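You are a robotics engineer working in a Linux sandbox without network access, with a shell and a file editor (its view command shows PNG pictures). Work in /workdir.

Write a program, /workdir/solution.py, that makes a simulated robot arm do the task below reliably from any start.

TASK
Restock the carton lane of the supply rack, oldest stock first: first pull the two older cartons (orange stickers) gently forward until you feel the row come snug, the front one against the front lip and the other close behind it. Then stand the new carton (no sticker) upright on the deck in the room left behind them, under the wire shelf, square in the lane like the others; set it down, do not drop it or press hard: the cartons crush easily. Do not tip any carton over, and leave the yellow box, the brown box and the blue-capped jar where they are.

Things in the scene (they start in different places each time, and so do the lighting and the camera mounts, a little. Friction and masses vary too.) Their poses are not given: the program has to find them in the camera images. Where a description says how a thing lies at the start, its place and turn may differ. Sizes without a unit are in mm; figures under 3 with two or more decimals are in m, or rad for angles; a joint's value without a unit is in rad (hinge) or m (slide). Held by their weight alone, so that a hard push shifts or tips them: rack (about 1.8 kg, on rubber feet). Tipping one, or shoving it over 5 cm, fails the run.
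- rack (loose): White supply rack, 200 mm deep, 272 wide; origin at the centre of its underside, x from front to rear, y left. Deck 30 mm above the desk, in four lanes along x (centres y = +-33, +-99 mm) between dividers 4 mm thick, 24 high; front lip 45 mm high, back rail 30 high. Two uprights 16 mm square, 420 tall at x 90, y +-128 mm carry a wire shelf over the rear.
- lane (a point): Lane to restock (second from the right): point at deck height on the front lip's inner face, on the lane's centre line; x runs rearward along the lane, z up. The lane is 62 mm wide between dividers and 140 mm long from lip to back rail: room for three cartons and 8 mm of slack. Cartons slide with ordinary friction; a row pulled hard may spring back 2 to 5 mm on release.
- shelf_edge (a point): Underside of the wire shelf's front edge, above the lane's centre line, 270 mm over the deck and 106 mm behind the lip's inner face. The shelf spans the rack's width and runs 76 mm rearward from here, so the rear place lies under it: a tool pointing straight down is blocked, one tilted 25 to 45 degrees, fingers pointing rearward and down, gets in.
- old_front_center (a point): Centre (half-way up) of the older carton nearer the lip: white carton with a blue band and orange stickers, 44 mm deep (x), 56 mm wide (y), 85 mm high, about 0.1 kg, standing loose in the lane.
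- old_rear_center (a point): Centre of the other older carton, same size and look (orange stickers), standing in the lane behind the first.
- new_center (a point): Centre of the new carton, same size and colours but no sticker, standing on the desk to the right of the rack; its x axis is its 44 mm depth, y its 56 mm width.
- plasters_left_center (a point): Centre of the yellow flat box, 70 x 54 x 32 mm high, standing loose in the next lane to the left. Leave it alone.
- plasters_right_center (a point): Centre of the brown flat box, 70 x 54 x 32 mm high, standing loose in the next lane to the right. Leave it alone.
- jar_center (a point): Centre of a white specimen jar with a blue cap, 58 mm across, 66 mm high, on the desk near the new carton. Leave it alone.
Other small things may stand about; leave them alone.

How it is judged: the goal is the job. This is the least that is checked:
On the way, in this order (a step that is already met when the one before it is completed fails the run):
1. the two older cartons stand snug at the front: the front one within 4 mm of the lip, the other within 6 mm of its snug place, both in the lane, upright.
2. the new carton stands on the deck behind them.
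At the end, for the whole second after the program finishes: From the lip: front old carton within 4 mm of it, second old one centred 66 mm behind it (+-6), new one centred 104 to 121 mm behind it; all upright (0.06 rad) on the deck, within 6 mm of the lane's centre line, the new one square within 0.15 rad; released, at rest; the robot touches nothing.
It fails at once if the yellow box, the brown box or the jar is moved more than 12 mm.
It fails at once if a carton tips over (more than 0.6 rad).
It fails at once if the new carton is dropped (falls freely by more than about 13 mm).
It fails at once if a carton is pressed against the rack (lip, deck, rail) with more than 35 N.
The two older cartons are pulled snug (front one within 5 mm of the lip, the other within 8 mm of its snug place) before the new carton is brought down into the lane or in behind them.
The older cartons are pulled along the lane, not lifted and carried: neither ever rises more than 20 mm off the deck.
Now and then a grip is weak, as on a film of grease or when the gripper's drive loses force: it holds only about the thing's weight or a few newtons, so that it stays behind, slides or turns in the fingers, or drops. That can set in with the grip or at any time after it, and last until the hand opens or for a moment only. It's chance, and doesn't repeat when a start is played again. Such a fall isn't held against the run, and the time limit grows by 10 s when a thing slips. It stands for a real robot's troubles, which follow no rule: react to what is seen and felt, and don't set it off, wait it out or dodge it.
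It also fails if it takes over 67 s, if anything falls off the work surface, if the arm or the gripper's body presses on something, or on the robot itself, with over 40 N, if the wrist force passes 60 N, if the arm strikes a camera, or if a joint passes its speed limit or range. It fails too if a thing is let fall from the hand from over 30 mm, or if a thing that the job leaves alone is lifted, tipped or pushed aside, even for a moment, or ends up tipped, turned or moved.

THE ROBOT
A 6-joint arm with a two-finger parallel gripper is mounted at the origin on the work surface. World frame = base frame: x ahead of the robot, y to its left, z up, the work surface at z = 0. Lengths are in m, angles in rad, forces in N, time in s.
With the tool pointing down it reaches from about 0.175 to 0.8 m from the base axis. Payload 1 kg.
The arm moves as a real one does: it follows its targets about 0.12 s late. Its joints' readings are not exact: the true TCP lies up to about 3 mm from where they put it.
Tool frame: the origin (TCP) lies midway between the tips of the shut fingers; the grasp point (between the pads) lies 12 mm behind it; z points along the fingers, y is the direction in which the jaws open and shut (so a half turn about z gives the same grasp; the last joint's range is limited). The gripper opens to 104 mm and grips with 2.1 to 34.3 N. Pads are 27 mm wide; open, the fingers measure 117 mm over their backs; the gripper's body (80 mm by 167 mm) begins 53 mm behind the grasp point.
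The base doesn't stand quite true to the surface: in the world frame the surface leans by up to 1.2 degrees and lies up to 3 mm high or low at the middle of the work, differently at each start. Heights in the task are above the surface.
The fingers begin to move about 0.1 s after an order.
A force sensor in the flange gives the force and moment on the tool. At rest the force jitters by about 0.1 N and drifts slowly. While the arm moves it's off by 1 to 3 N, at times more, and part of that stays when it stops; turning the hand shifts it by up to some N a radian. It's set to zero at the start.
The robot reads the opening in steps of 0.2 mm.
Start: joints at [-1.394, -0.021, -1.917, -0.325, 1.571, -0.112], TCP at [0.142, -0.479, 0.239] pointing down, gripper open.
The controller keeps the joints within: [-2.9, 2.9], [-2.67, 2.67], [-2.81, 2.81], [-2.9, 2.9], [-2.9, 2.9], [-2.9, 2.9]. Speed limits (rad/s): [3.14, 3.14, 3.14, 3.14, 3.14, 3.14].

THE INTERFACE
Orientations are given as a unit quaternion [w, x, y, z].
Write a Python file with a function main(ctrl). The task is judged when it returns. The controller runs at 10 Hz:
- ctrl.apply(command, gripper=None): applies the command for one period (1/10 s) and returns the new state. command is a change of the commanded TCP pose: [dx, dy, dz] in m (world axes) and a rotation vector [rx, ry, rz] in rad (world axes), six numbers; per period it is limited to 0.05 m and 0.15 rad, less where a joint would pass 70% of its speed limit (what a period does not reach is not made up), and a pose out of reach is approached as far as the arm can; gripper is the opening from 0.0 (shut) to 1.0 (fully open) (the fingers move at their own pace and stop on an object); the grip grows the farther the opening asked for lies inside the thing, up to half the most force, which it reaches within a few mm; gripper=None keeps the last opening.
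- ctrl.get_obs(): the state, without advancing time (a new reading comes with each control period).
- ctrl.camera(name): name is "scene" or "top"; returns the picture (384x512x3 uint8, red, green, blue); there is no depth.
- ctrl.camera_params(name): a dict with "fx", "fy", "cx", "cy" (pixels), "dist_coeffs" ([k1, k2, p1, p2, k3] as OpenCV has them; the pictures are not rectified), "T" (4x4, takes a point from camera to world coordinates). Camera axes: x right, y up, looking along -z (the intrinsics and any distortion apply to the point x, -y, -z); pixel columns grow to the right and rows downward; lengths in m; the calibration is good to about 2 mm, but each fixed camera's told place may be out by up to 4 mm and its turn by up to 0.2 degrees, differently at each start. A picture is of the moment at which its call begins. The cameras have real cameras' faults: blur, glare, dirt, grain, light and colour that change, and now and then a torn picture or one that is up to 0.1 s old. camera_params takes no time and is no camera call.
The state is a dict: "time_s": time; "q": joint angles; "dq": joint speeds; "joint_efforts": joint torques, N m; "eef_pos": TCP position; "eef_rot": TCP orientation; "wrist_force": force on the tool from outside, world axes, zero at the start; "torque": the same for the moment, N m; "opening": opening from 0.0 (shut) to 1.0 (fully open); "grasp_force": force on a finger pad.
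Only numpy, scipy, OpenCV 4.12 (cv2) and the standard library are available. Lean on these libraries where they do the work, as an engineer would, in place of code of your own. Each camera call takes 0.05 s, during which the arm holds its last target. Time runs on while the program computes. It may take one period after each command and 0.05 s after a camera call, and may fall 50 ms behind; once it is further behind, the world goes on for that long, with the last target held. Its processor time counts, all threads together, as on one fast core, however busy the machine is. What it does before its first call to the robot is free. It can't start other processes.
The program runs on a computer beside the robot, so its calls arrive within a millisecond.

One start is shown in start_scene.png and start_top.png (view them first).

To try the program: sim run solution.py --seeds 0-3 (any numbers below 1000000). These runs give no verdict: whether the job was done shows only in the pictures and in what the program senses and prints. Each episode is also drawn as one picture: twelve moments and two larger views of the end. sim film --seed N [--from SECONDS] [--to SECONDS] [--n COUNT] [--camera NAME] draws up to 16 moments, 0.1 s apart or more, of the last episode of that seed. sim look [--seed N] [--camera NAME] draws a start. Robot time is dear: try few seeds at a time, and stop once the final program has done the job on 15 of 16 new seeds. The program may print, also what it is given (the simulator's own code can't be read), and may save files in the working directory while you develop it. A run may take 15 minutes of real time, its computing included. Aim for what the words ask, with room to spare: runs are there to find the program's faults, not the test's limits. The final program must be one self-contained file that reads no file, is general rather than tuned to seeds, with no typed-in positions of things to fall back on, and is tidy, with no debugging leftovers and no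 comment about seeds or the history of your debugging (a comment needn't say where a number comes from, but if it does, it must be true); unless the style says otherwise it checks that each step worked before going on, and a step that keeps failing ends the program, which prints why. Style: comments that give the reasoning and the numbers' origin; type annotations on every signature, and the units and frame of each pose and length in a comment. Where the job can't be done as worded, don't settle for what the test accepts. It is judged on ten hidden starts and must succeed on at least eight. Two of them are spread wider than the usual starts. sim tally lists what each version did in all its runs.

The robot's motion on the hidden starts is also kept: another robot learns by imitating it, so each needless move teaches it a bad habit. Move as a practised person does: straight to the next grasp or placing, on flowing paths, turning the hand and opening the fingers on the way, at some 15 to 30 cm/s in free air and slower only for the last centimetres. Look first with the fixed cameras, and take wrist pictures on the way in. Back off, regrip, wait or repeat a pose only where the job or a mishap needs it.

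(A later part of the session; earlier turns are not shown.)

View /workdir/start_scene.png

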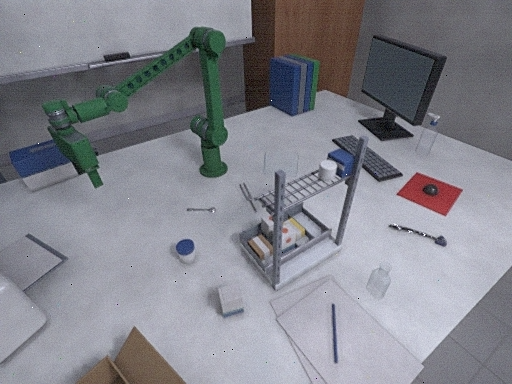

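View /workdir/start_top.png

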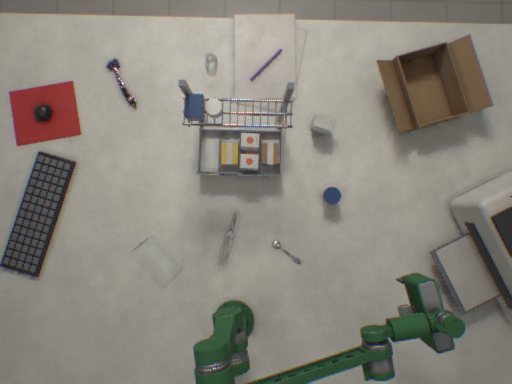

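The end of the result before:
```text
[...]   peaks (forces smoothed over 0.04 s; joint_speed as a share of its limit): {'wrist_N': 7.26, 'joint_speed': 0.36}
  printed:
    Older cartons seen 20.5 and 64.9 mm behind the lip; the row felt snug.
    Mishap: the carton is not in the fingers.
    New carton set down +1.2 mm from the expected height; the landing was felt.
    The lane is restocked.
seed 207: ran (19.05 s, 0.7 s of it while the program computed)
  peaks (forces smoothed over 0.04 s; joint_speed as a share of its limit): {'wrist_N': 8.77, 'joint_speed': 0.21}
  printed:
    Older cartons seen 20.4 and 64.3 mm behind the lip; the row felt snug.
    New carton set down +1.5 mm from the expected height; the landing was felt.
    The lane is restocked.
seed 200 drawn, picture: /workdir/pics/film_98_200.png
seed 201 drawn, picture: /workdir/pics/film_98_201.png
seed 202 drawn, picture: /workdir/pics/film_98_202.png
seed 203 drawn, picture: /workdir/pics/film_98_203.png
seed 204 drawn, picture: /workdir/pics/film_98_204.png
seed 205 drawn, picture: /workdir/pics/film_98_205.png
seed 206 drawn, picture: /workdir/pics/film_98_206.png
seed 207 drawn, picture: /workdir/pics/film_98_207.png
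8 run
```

```bash
cd /workdir && sim run solution.py --seeds 208-215
```

View /workdir/pics/film_98_206.png

```text
seed 208: ran (18.73 s, 0.78 s of it while the program computed)
  peaks (forces smoothed over 0.04 s; joint_speed as a share of its limit): {'wrist_N': 9.77, 'joint_speed': 0.2}
  printed:
    Older cartons seen 19.1 and 62.6 mm behind the lip; the row felt snug.
    New carton set down -0.5 mm from the expected height; the landing was felt.
    The lane is restocked.
seed 209: ran (18.05 s, 0.7 s of it while the program computed)
  peaks (forces smoothed over 0.04 s; joint_speed as a share of its limit): {'wrist_N': 8.23, 'joint_speed': 0.26}
  printed:
    Older cartons seen 23.6 and 67.6 mm behind the lip; the row felt snug.
    New carton set down +0.7 mm from the expected height; the landing was felt.
    The lane is restocked.
seed 210: ran (17.95 s, 0.8 s of it while the program computed)
  peaks (forces smoothed over 0.04 s; joint_speed as a share of its limit): {'wrist_N': 6.9, 'joint_speed': 0.18}
  printed:
    Older cartons seen 21.3 and 65.4 mm behind the lip; the row felt snug.
    New carton set down +0.0 mm from the expected height; the landing was felt.
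    The lane is restocked.
seed 211: ran (19.7 s, 0.85 s of it while the program computed)
  peaks (forces smoothed over 0.04 s; joint_speed as a share of its limit): {'wrist_N': 9.13, 'joint_speed': 0.21}
  printed:
    Older cartons seen 19.6 and 64.0 mm behind the lip; the row felt snug.
    New carton set down -0.6 mm from the expected height; the landing was felt.
    The lane is restocked.
seed 212: ran (18.67 s, 0.72 s of it while the program computed)
  peaks (forces smoothed over 0.04 s; joint_speed as a share of its limit): {'wrist_N': 6.01, 'joint_speed': 0.28}
  printed:
    Older cartons seen 21.8 and 66.8 mm behind the lip; the row felt snug.
    New carton set down +2.3 mm from the expected height; the landing was felt.
    The lane is restocked.
seed 213: ran (18.91 s, 0.86 s of it while the program computed)
  peaks (forces smoothed over 0.04 s; joint_speed as a share of its limit): {'wrist_N': 7.56, 'joint_speed': 0.22}
  printed:
    Older cartons seen 21.8 and 66.6 mm behind the lip; the row felt snug.
    New carton set down -0.1 mm from the expected height; the landing was felt.
    The lane is restocked.
seed 214: ran (19.93 s, 0.78 s of it while the program computed)
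  peaks (forces smoothed over 0.04 s; joint_speed as a share of its limit): {'wrist_N': 8.08, 'joint_speed': 0.22}
  printed:
    Older cartons seen 21.5 and 65.7 mm behind the lip; the row felt snug.
    New carton set down +0.5 mm from the expected height; the landing was felt.
    The lane is restocked.
seed 215: ran (19.23 s, 0.78 s of it while the program computed)
  peaks (forces smoothed over 0.04 s; joint_speed as a share of its limit): {'wrist_N': 8.8, 'joint_speed': 0.21}
  printed:
    Older cartons seen 21.2 and 65.2 mm behind the lip; the row felt snug.
    New carton set down +0.9 mm from the expected height; the landing was felt.
    The lane is restocked.
seed 208 drawn, picture: /workdir/pics/film_106_208.png
seed 209 drawn, picture: /workdir/pics/film_106_209.png
seed 210 drawn, picture: /workdir/pics/film_106_210.png
seed 211 drawn, picture: /workdir/pics/film_106_211.png
seed 212 drawn, picture: /workdir/pics/film_106_212.png
seed 213 drawn, picture: /workdir/pics/film_106_213.png
seed 214 drawn, picture: /workdir/pics/film_106_214.png
seed 215 drawn, picture: /workdir/pics/film_106_215.png
8 run
```

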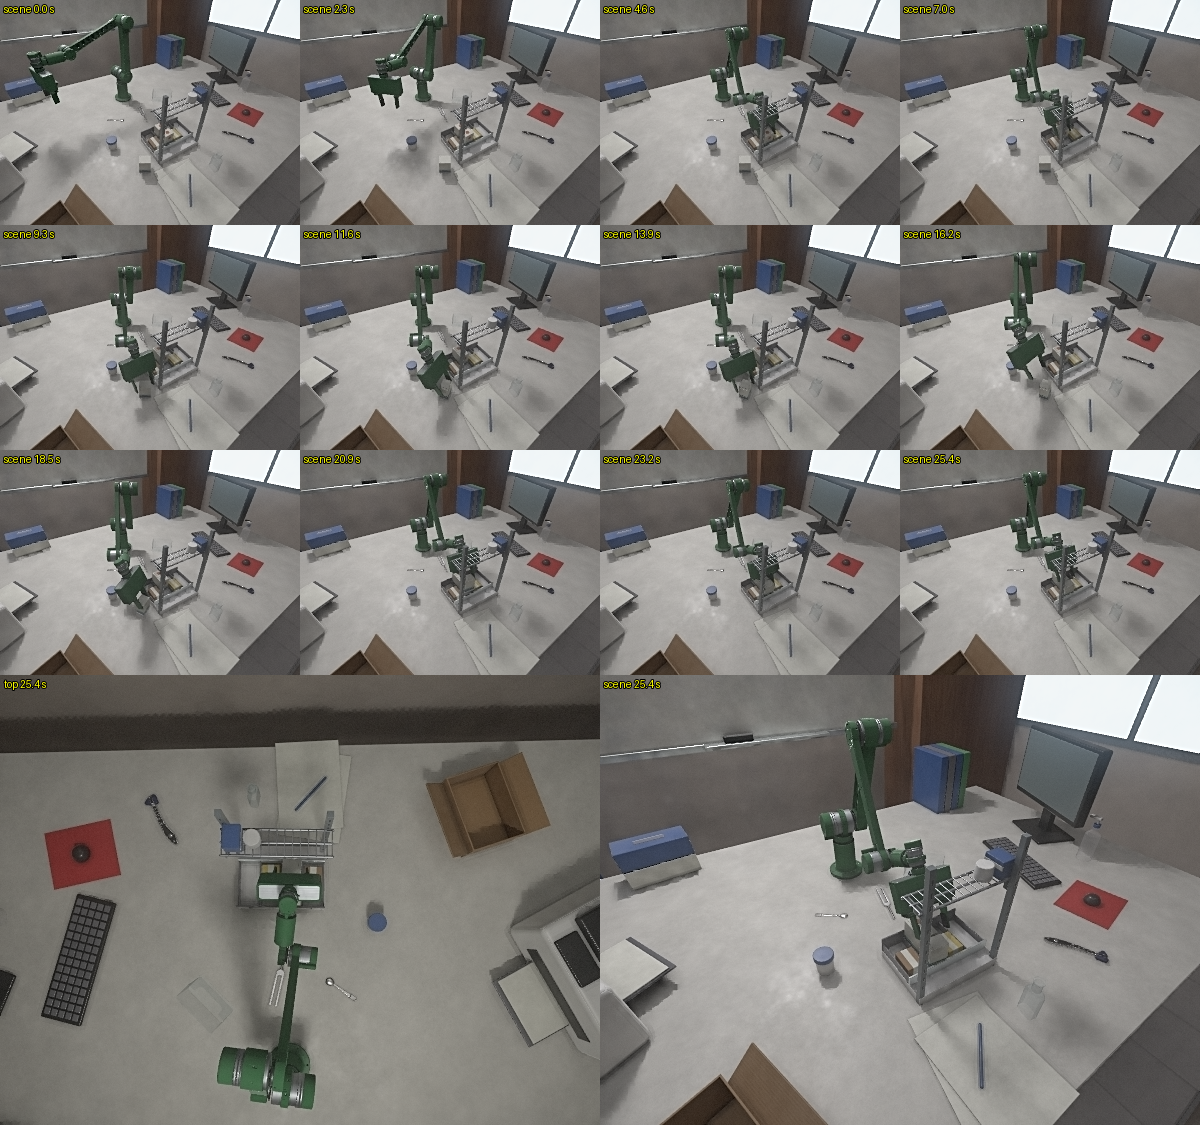

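```bash
cd /workdir && python3 - <<'E'
import cv2,glob,numpy as np
T=[]
for s in range(200,216):
    im=cv2.imread(glob.glob(f"pics/film_*_{s}.png")[0])
    c=cv2.resize(im[835:1025,840:1050],None,fx=1.9,fy=1.9,interpolation=cv2.INTER_CUBIC)
    cv2.putText(c,str(s),(5,20),0,.7,(0,255,255),2); T.append(c)
cv2.imwrite("pics/ends.png",np.vstack([np.hstack(T[i:i+4]) for i in range(0,16,4)]))
E
sim tally | tail -3; sim film --seed 206 --from 10 --to 15 --n 12
```

View /workdir/pics/ends.png

```text
version 13, solution.py: 16 runs, on seeds 100-115; peak wrist force 9 N, highest fall 0 mm, largest shift of a thing to be left alone 1 mm
version 14, dev/try.py: 2 runs, on seeds 100,102; peak wrist force 8 N, highest fall 0 mm, largest shift of a thing to be left alone 0 mm
version 15, solution.py as it stands: 16 runs, on seeds 200-215; peak wrist force 10 N, highest fall 0 mm, largest shift of a thing to be left alone 1 mm
picture: /workdir/pics/part_4_206.png
```

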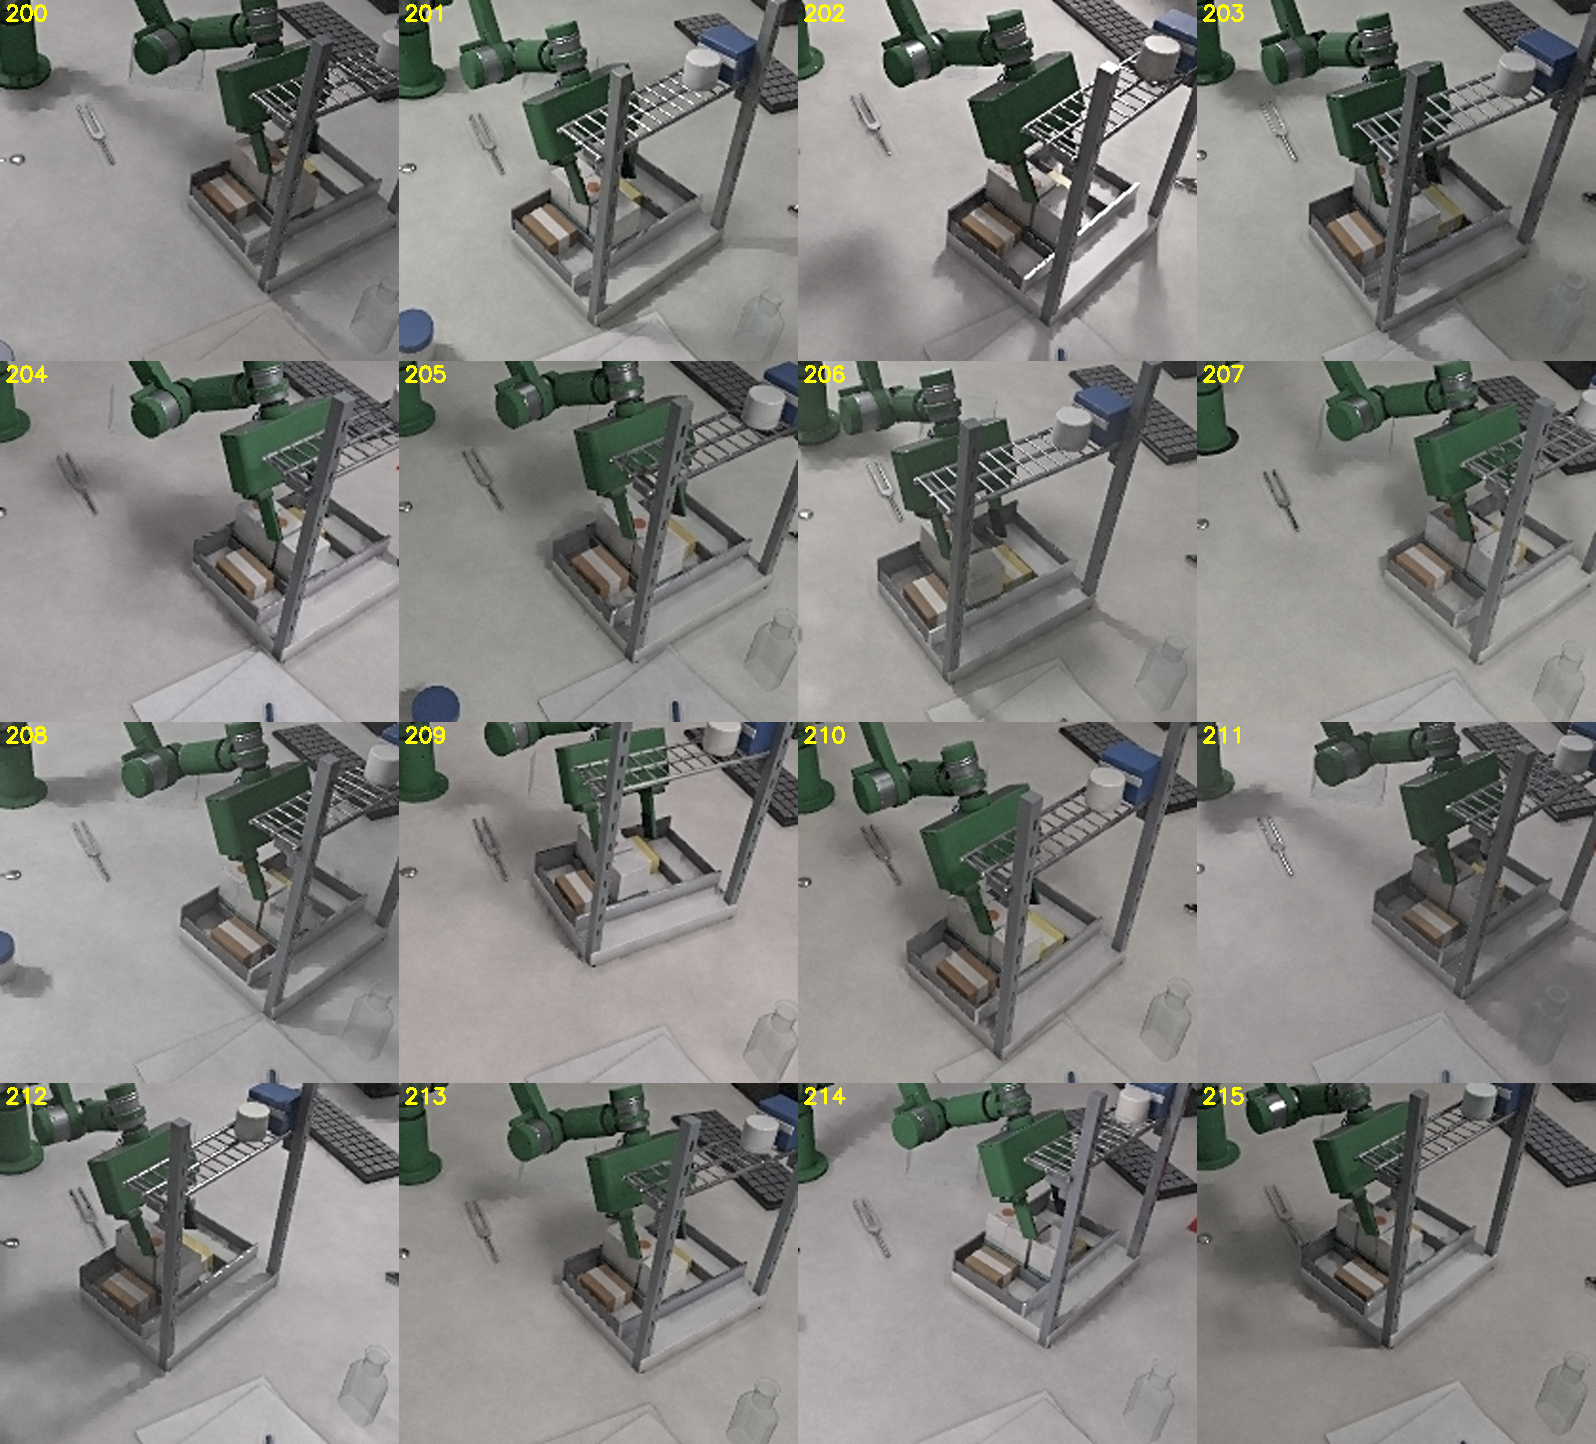

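View /workdir/pics/part_4_206.png

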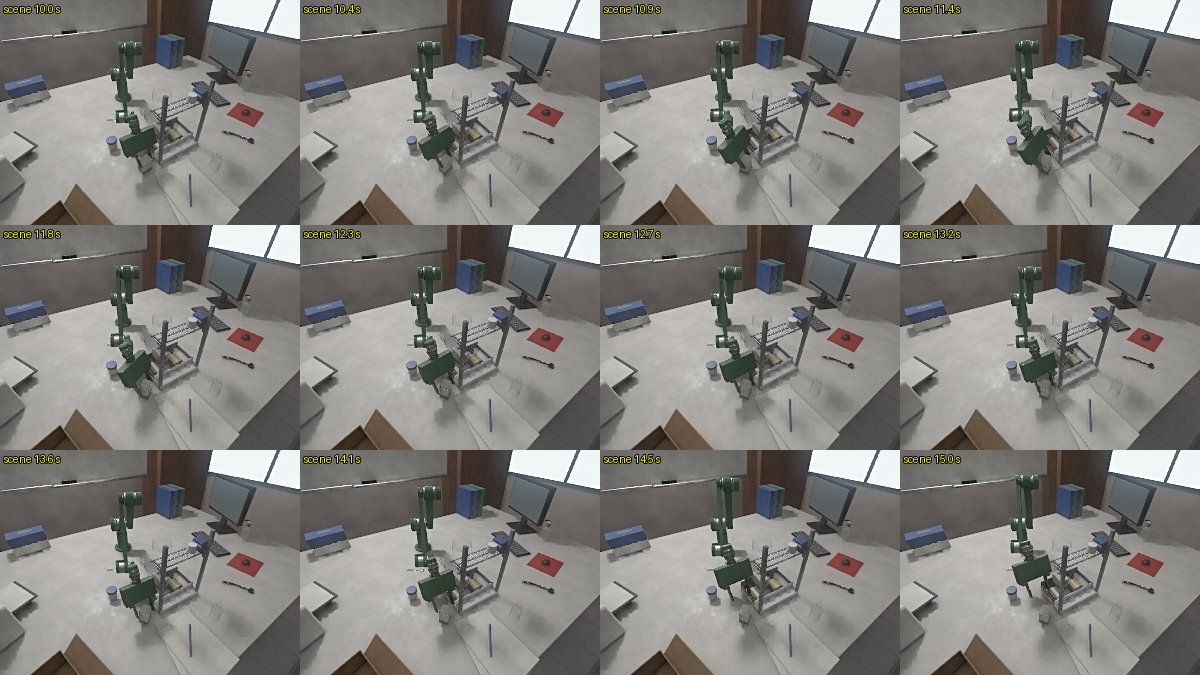

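```bash
cd /workdir && sim film --seed 206 --from 10.3 --to 13.8 --n 16 && cp pics/part_*_206.png /tmp/ && ls -t pics | head -2; cat dev/wrap.py; cat solution.py dev/wrap.py > dev/try.py && sim run dev/try.py --seeds 206
```

```text
picture: /workdir/pics/part_5_206.png
part_5_206.png
part_4_206.png

import pickle as _pk
_main=main
DBG={"tag":"","txt":[],"since":0,"hook":lambda g:g}
class _Proxy:
    def __init__(s,c): s.c=c; s.pics=[]; s.obs=[]
    def get_obs(s): return s.c.get_obs()
    def apply(s,a,g=None):
        DBG["since"]+=1
        o=s.c.apply(a,DBG["hook"](g)); s.obs.append((o,DBG["tag"])); return o
    def camera_params(s,n): return s.c.camera_params(n)
    def camera(s,n):
        o=s.c.get_obs(); im=s.c.camera(n); s.pics.append((n,o,im)); return im
_st=Arm.step
def _step(arm,*a,**k):
    _st(arm,*a,**k); l=DBG["job"].lane
    DBG["txt"].append((arm.state["time_s"],DBG["tag"],l.local(arm.target.p)*1e3,l.local(arm.pose.p)*1e3,arm.force(l),arm.moment(l)*10,arm.state["opening"]*104,arm.state["grasp_force"]))
Arm.step=_step
def _wrap(name,rep=None):
    f=getattr(Job,name)
    def g(s,*a,**k):
        DBG["job"]=s; old=DBG["tag"]; DBG["tag"]=name; DBG["since"]=0; DBG[name]=DBG.get(name,0)+1
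        try: r=f(s,*a,**k)
        finally: DBG["tag"]=old
        if rep: print(name,rep(s,r,a))
        return r
    setattr(Job,name,g)
for n in ("reach","grip","release","bring_in","put_back","recover"): _wrap(n)
_wrap("__init__",lambda s,r,a:(s.old[:,:2].ravel()*1e3,s.lane.local(s.new.p)*1e3,int(np.degrees(difference(s.new,s.lane)[5]))))
_wrap("check_row",lambda s,r,a:(r,bool(a[0]),s.old[:,:2].ravel()*1e3,round(float(s.centre_y)*1e3,1)))
_wrap("pull_row"); _wrap("touch_row",lambda s,r,a:s.held(s.lane)*1e3)
_wrap("lower",lambda s,r,a:(r,s.held(a[0])*1e3,s.arm.force(s.lane),s.arm.moment(s.arm.pose)*100,round(s.arm.state["grasp_force"],1)))
def main(ctrl):
    np.set_printoptions(precision=1,suppress=True,linewidth=220,floatmode="fixed")
    p=_Proxy(ctrl)
    k=int(abs(ctrl.camera_params("top")["T"][0][3]*1e7)); print("id",k); DBG["id"]=k
    try: _main(p)
    finally:
        p.camera("top"); p.camera("scene")
        g=[(round(o["time_s"],1),t,round(o["grasp_force"],1)) for o,t in p.obs if t in("pull_row","bring_in","touch_row","lower") and o["grasp_force"]<14]
        if g: print("WEAK",g[:4],len(g))
        open(f"/workdir/logs/{k}.txt","w").write("\n".join("%5.1f %-9s cmd%s eef%s F%s M%s gap%.1f g%.1f"%r for r in DBG["txt"]))
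        _pk.dump((p.pics,p.obs,{n:ctrl.camera_params(n) for n in("top","scene")}),open(f"/workdir/logs/{k}.pkl","wb"))
_wrap("square_up"); _wrap("aim_at",lambda s,r,a:(s.lane.local(a[0].p)*1e3,round(float(np.degrees(difference(a[0],s.lane)[5])),1),np.degrees(s.twist)))
seed 206: ran (20.78 s, 0.83 s of it while the program computed)
  peaks (forces smoothed over 0.04 s; joint_speed as a share of its limit): {'wrist_N': 7.21, 'joint_speed': 0.22}
  printed:
    id 3833427
    aim_at (array([ 172.3, -178.9,  -30.7]), -30.5, np.float64(32.0))
    __init__ (array([ 42.6,  -1.2, 105.5,   0.9]), array([ 172.3, -178.9,  -30.7]), 1)
    Older cartons seen 20.7 and 64.7 mm behind the lip; the row felt snug.
    check_row (True, True, array([20.7, -1.3, 64.7, -1.8]), 0.7)
    touch_row [107.5  -1.2  41.0]
    lower (True, array([112.0,   0.4,  -0.2]), array([-1.7, -0.2,  4.1]), array([1.2, 2.9, 1.9]), 17.1)
    New carton set down -0.2 mm from the expected height; the landing was felt.
    The lane is restocked.
seed 206 drawn, picture: /workdir/pics/film_107_206.png
1 run
```

View /workdir/pics/part_5_206.png

```bash
cd /workdir && awk '$1>=9 && $1<=14.5' logs/3833427.txt | cut -c1-150; sim tally | tail -3; grep -nE "seed|pickle|open\(" solution.py
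```

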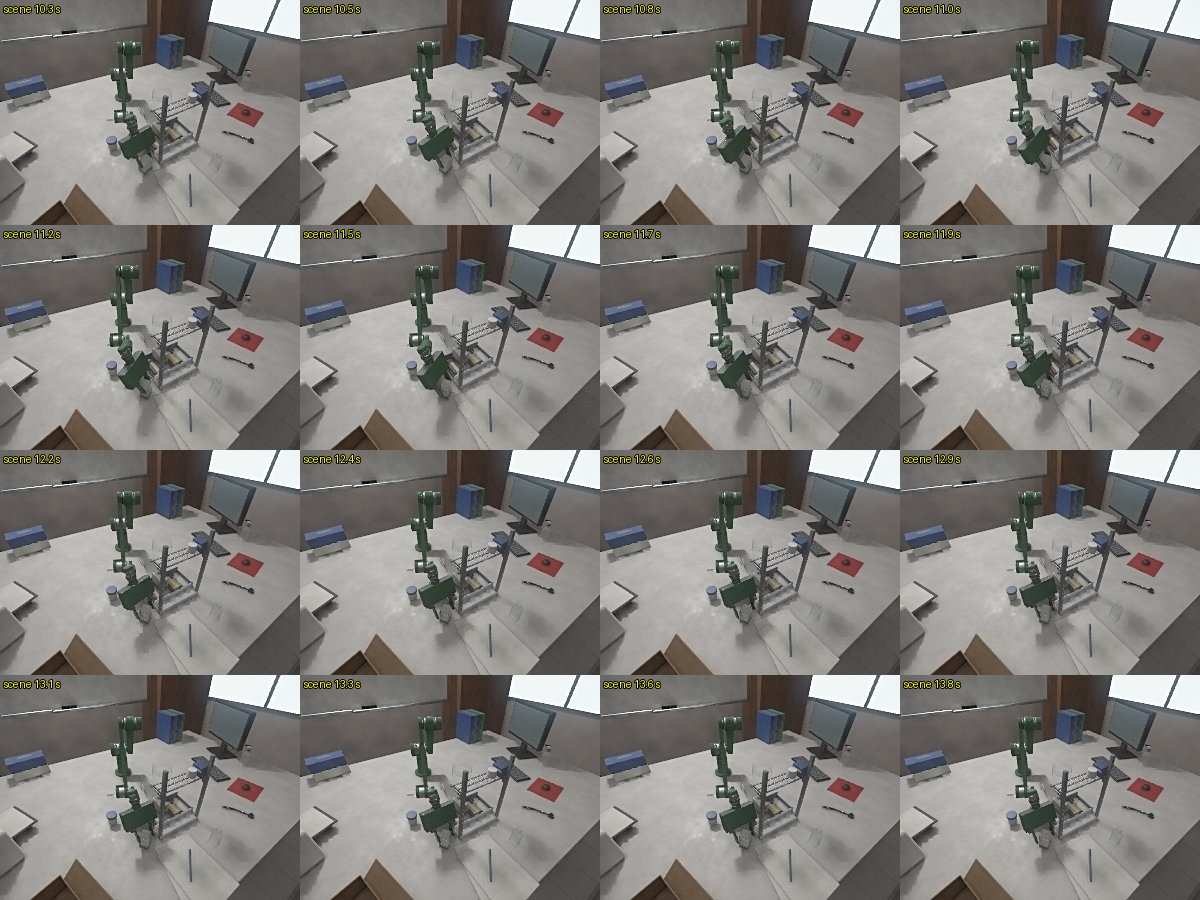

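```text
  9.0 reach     cmd[ 169.8 -179.0   52.6] eef[ 160.4 -183.5   68.4] F[ 0.4 -0.1  1.7] M[-0.3  0.4 -0.2] gap83.9 g0.0
  9.1 reach     cmd[ 176.2 -178.8   40.5] eef[ 167.6 -183.5   54.9] F[ 1.5 -1.3  0.7] M[-0.3  0.4 -0.3] gap83.9 g0.0
  9.2 reach     cmd[ 180.1 -178.7   33.1] eef[ 173.8 -182.4   43.0] F[ 0.3  0.6 -0.3] M[-0.1  0.4 -0.4] gap83.9 g0.0
  9.3 reach     cmd[ 181.4 -178.7   30.7] eef[ 178.3 -180.8   35.0] F[ 0.0 -1.5  0.6] M[-0.1 -0.0 -0.5] gap83.9 g0.0
  9.6 square_up cmd[ 181.4 -178.7   30.7] eef[ 182.2 -177.9   30.8] F[-0.2 -0.3  0.2] M[-0.0  0.3 -0.2] gap83.9 g0.0
  9.7 square_up cmd[ 181.4 -178.7   30.7] eef[ 182.3 -177.9   30.7] F[0.2 0.3 0.5] M[ 0.6  0.5 -0.1] gap70.3 g6.7
  9.8 square_up cmd[ 181.4 -178.7   30.7] eef[ 182.3 -177.9   30.7] F[-0.6 -0.5  1.1] M[ 0.8  0.8 -0.2] gap69.4 g17.1
  9.9 square_up cmd[ 181.4 -178.7   30.7] eef[ 182.3 -177.9   30.7] F[-0.6 -0.0  1.0] M[0.6 0.8 0.0] gap69.4 g17.1
 10.0 square_up cmd[ 181.4 -178.6   30.7] eef[ 182.4 -177.9   30.7] F[-0.6 -0.2  0.8] M[ 0.1  1.0 -0.1] gap69.4 g17.1
 10.1 square_up cmd[ 181.3 -178.3   30.7] eef[ 182.5 -177.8   30.7] F[-0.3 -0.1  1.5] M[-0.2 -0.1 -0.6] gap69.4 g17.1
 10.2 square_up cmd[ 181.2 -177.8   30.7] eef[ 182.9 -177.5   30.6] F[-0.8 -0.8  3.4] M[-0.0 -1.5 -0.5] gap69.4 g17.1
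 10.3 square_up cmd[ 181.0 -177.3   30.7] eef[ 182.9 -177.2   30.6] F[ 0.1 -0.5  3.5] M[ 0.0 -1.9 -0.5] gap69.4 g17.1
 10.4 square_up cmd[ 180.8 -176.8   30.7] eef[ 182.8 -176.8   30.6] F[-0.0  0.2  4.0] M[ 0.0 -1.9 -0.7] gap69.4 g17.1
 10.5 square_up cmd[ 180.7 -176.3   30.7] eef[ 182.7 -176.3   30.6] F[ 0.9 -0.7  3.3] M[ 0.2 -1.9 -0.8] gap69.4 g17.1
 10.6 square_up cmd[ 180.5 -175.7   30.7] eef[ 182.5 -175.8   30.6] F[-0.4  0.0  3.1] M[ 0.3 -1.9 -0.6] gap69.4 g17.1
 10.7 square_up cmd[ 180.3 -175.2   30.7] eef[ 182.3 -175.4   30.6] F[-0.1 -0.8  3.0] M[ 0.3 -1.7 -0.7] gap69.4 g17.1
 10.8 square_up cmd[ 180.2 -174.7   30.7] eef[ 182.1 -174.9   30.6] F[ 0.6 -1.5  2.5] M[ 0.2 -1.7 -0.8] gap69.4 g17.1
 10.9 square_up cmd[ 180.0 -174.2   30.7] eef[ 181.9 -174.5   30.6] F[ 0.8 -1.2  3.5] M[ 0.3 -1.6 -0.9] gap69.4 g17.1
 11.0 square_up cmd[ 179.9 -174.0   30.7] eef[ 181.7 -174.3   30.6] F[ 1.0 -0.4  3.5] M[ 0.3 -1.6 -0.3] gap69.4 g17.1
 11.1 square_up cmd[ 179.9 -173.9   30.7] eef[ 181.6 -174.1   30.6] F[ 0.4 -0.4  3.2] M[ 0.3 -1.7 -0.6] gap69.4 g17.1
 11.2 release   cmd[ 179.9 -173.9   30.7] eef[ 181.4 -173.9   30.6] F[ 0.8 -0.5  3.3] M[ 0.3 -2.5 -1.0] gap69.4 g17.1
 11.3 release   cmd[ 179.9 -173.9   30.7] eef[ 181.2 -173.8   30.6] F[ 1.4 -0.6  3.0] M[-0.3 -3.1 -1.2] gap69.4 g17.1
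 11.4 release   cmd[ 179.9 -173.9   30.7] eef[ 180.4 -173.7   29.4] F[ 0.4 -0.4  0.9] M[-1.4 -0.3 -0.5] gap81.1 g0.0
 11.5 square_up cmd[ 179.9 -174.0   30.7] eef[ 180.6 -173.1   29.4] F[ 0.6 -0.3  0.0] M[-1.2  0.0 -0.5] gap83.7 g0.0
 11.6 square_up cmd[ 180.0 -174.2   30.7] eef[ 180.7 -174.0   30.2] F[ 0.2  0.0 -0.5] M[-1.4  0.5 -0.5] gap83.9 g0.0
 11.7 square_up cmd[ 180.2 -174.7   30.7] eef[ 180.7 -175.5   31.4] F[-0.1  0.2  0.5] M[-1.5  0.4 -0.4] gap83.9 g0.0
 11.8 square_up cmd[ 180.3 -175.2   30.7] eef[ 180.6 -177.5   32.0] F[ 1.0 -0.2 -0.5] M[-1.0  0.3 -0.3] gap83.9 g0.0
 11.9 square_up cmd[ 180.5 -175.7   30.7] eef[ 180.5 -178.8   32.0] F[ 0.5  0.6 -0.1] M[-0.9  0.3 -0.1] gap83.9 g0.0
 12.0 square_up cmd[ 180.7 -176.3   30.7] eef[ 180.7 -179.1   32.0] F[ 0.5 -0.1 -0.1] M[-0.9  0.6 -0.5] gap83.9 g0.0
 12.1 square_up cmd[ 180.8 -176.8   30.7] eef[ 181.0 -179.4   32.0] F[ 0.1 -0.9 -0.3] M[-0.9  0.5 -0.4] gap83.9 g0.0
 12.2 square_up cmd[ 181.0 -177.3   30.7] eef[ 181.2 -179.8   32.0] F[0.7 0.2 0.2] M[-0.6  0.5  0.0] gap83.9 g0.0
 12.3 square_up cmd[ 181.2 -177.8   30.7] eef[ 181.3 -180.2   32.0] F[ 0.1 -0.3  0.2] M[-0.5  0.5 -0.1] gap83.9 g0.0
 12.4 square_up cmd[ 181.3 -178.3   30.7] eef[ 181.5 -180.5   32.0] F[ 0.5 -0.4 -0.0] M[-0.5  0.5 -0.1] gap83.9 g0.0
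 12.5 square_up cmd[ 181.4 -178.6   30.7] eef[ 181.9 -180.1   32.0] F[-0.2 -0.3 -0.0] M[-0.3  0.5 -0.4] gap83.9 g0.0
 12.6 square_up cmd[ 181.4 -178.7   30.7] eef[ 182.5 -178.5   32.1] F[ 0.2  0.8 -0.1] M[0.4 0.5 0.4] gap83.9 g0.0
 12.7 grip      cmd[ 181.4 -178.7   30.7] eef[ 182.4 -178.9   31.7] F[ 0.1 -0.5  0.2] M[-0.1  0.7 -0.2] gap83.9 g0.0
 12.8 grip      cmd[ 181.4 -178.7   30.7] eef[ 182.2 -178.8   31.2] F[ 0.1 -0.2  0.2] M[-0.3  0.6 -0.3] gap70.3 g0.0
 12.9 grip      cmd[ 181.4 -178.7   30.7] eef[ 182.2 -178.7   30.8] F[-0.3 -0.4 -0.0] M[-0.2 -0.1 -0.2] gap66.4 g0.0
 13.0 grip      cmd[ 181.4 -178.7   30.7] eef[ 182.1 -178.6   30.6] F[-0.2 -0.1  0.1] M[-0.2 -0.2 -0.1] gap60.0 g0.0
 13.1 grip      cmd[ 181.4 -178.7   30.7] eef[ 182.2 -178.1   30.5] F[-0.7 -0.2  0.5] M[ 0.9 -0.0  0.4] gap56.2 g17.1
 13.2 bring_in  cmd[ 180.4 -178.7   33.3] eef[ 182.1 -178.1   30.5] F[ 0.7 -0.8  0.9] M[ 0.3 -2.4 -0.5] gap56.2 g17.1
 13.3 bring_in  cmd[ 177.2 -178.7   41.0] eef[ 179.8 -177.9   30.8] F[ 0.3 -0.8 -2.1] M[-0.5  1.5 -0.3] gap56.2 g17.1
 13.4 bring_in  cmd[ 172.0 -178.7   53.8] eef[ 176.5 -177.3   37.2] F[-0.2  0.2 -1.7] M[-0.2  1.8 -0.2] gap56.2 g17.1
 13.5 bring_in  cmd[ 166.2 -178.8   68.1] eef[ 172.5 -177.6   50.0] F[ 0.2  0.4 -1.8] M[-0.1  1.3  0.0] gap56.2 g17.1
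 13.6 bring_in  cmd[ 160.3 -178.8   82.3] eef[ 167.2 -177.7   63.9] F[ 0.3  0.4 -2.4] M[-0.4  1.5 -0.0] gap56.2 g17.1
 13.7 bring_in  cmd[ 153.5 -178.8   97.6] eef[ 161.3 -177.8   78.5] F[-0.2  1.6 -2.2] M[-0.3  1.5 -0.2] gap56.2 g17.1
 13.8 bring_in  cmd[ 146.6 -178.8  109.7] eef[ 154.9 -178.1   93.6] F[ 0.1  0.4 -2.7] M[-0.1  1.4 -0.3] gap56.2 g17.1
 13.9 bring_in  cmd[ 141.0 -178.7  115.7] eef[ 148.5 -178.3  106.0] F[-0.4 -0.5 -1.5] M[-0.3  1.5 -0.1] gap56.2 g17.1
 14.0 bring_in  cmd[ 137.6 -178.5  116.4] eef[ 142.9 -178.3  112.9] F[-0.5 -0.4 -1.2] M[-0.1  1.3  0.0] gap56.2 g17.1
 14.1 bring_in  cmd[ 133.8 -174.1  116.3] eef[ 138.4 -178.0  115.0] F[ 1.0 -0.3 -2.6] M[-0.2  1.1 -0.3] gap56.2 g17.1
 14.2 bring_in  cmd[ 131.3 -162.9  116.1] eef[ 133.8 -176.9  115.3] F[ 0.4 -2.7 -2.5] M[-2.6  2.3 -1.7] gap56.2 g17.1
 14.3 bring_in  cmd[ 130.2 -146.5  115.7] eef[ 131.7 -165.7  115.6] F[-0.9 -2.0 -1.6] M[-0.6  1.5 -0.6] gap56.2 g17.1
 14.4 bring_in  cmd[ 130.1 -130.7  115.3] eef[ 130.9 -149.8  115.5] F[-0.3 -0.8 -2.9] M[-0.2  1.4 -0.5] gap56.2 g17.1
 14.5 bring_in  cmd[ 130.1 -115.2  115.0] eef[ 130.7 -133.2  115.4] F[ 0.3 -1.2 -2.1] M[-0.3  1.5 -0.6] gap56.2 g17.1
version 14, dev/try.py: 2 runs, on seeds 100,102; peak wrist force 8 N, highest fall 0 mm, largest shift of a thing to be left alone 0 mm
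version 15, solution.py as it stands: 16 runs, on seeds 200-215; peak wrist force 10 N, highest fall 0 mm, largest shift of a thing to be left alone 1 mm
version 16, dev/try.py: 1 runs, on seeds 206; peak wrist force 7 N, highest fall 0 mm, largest shift of a thing to be left alone 0 mm
```

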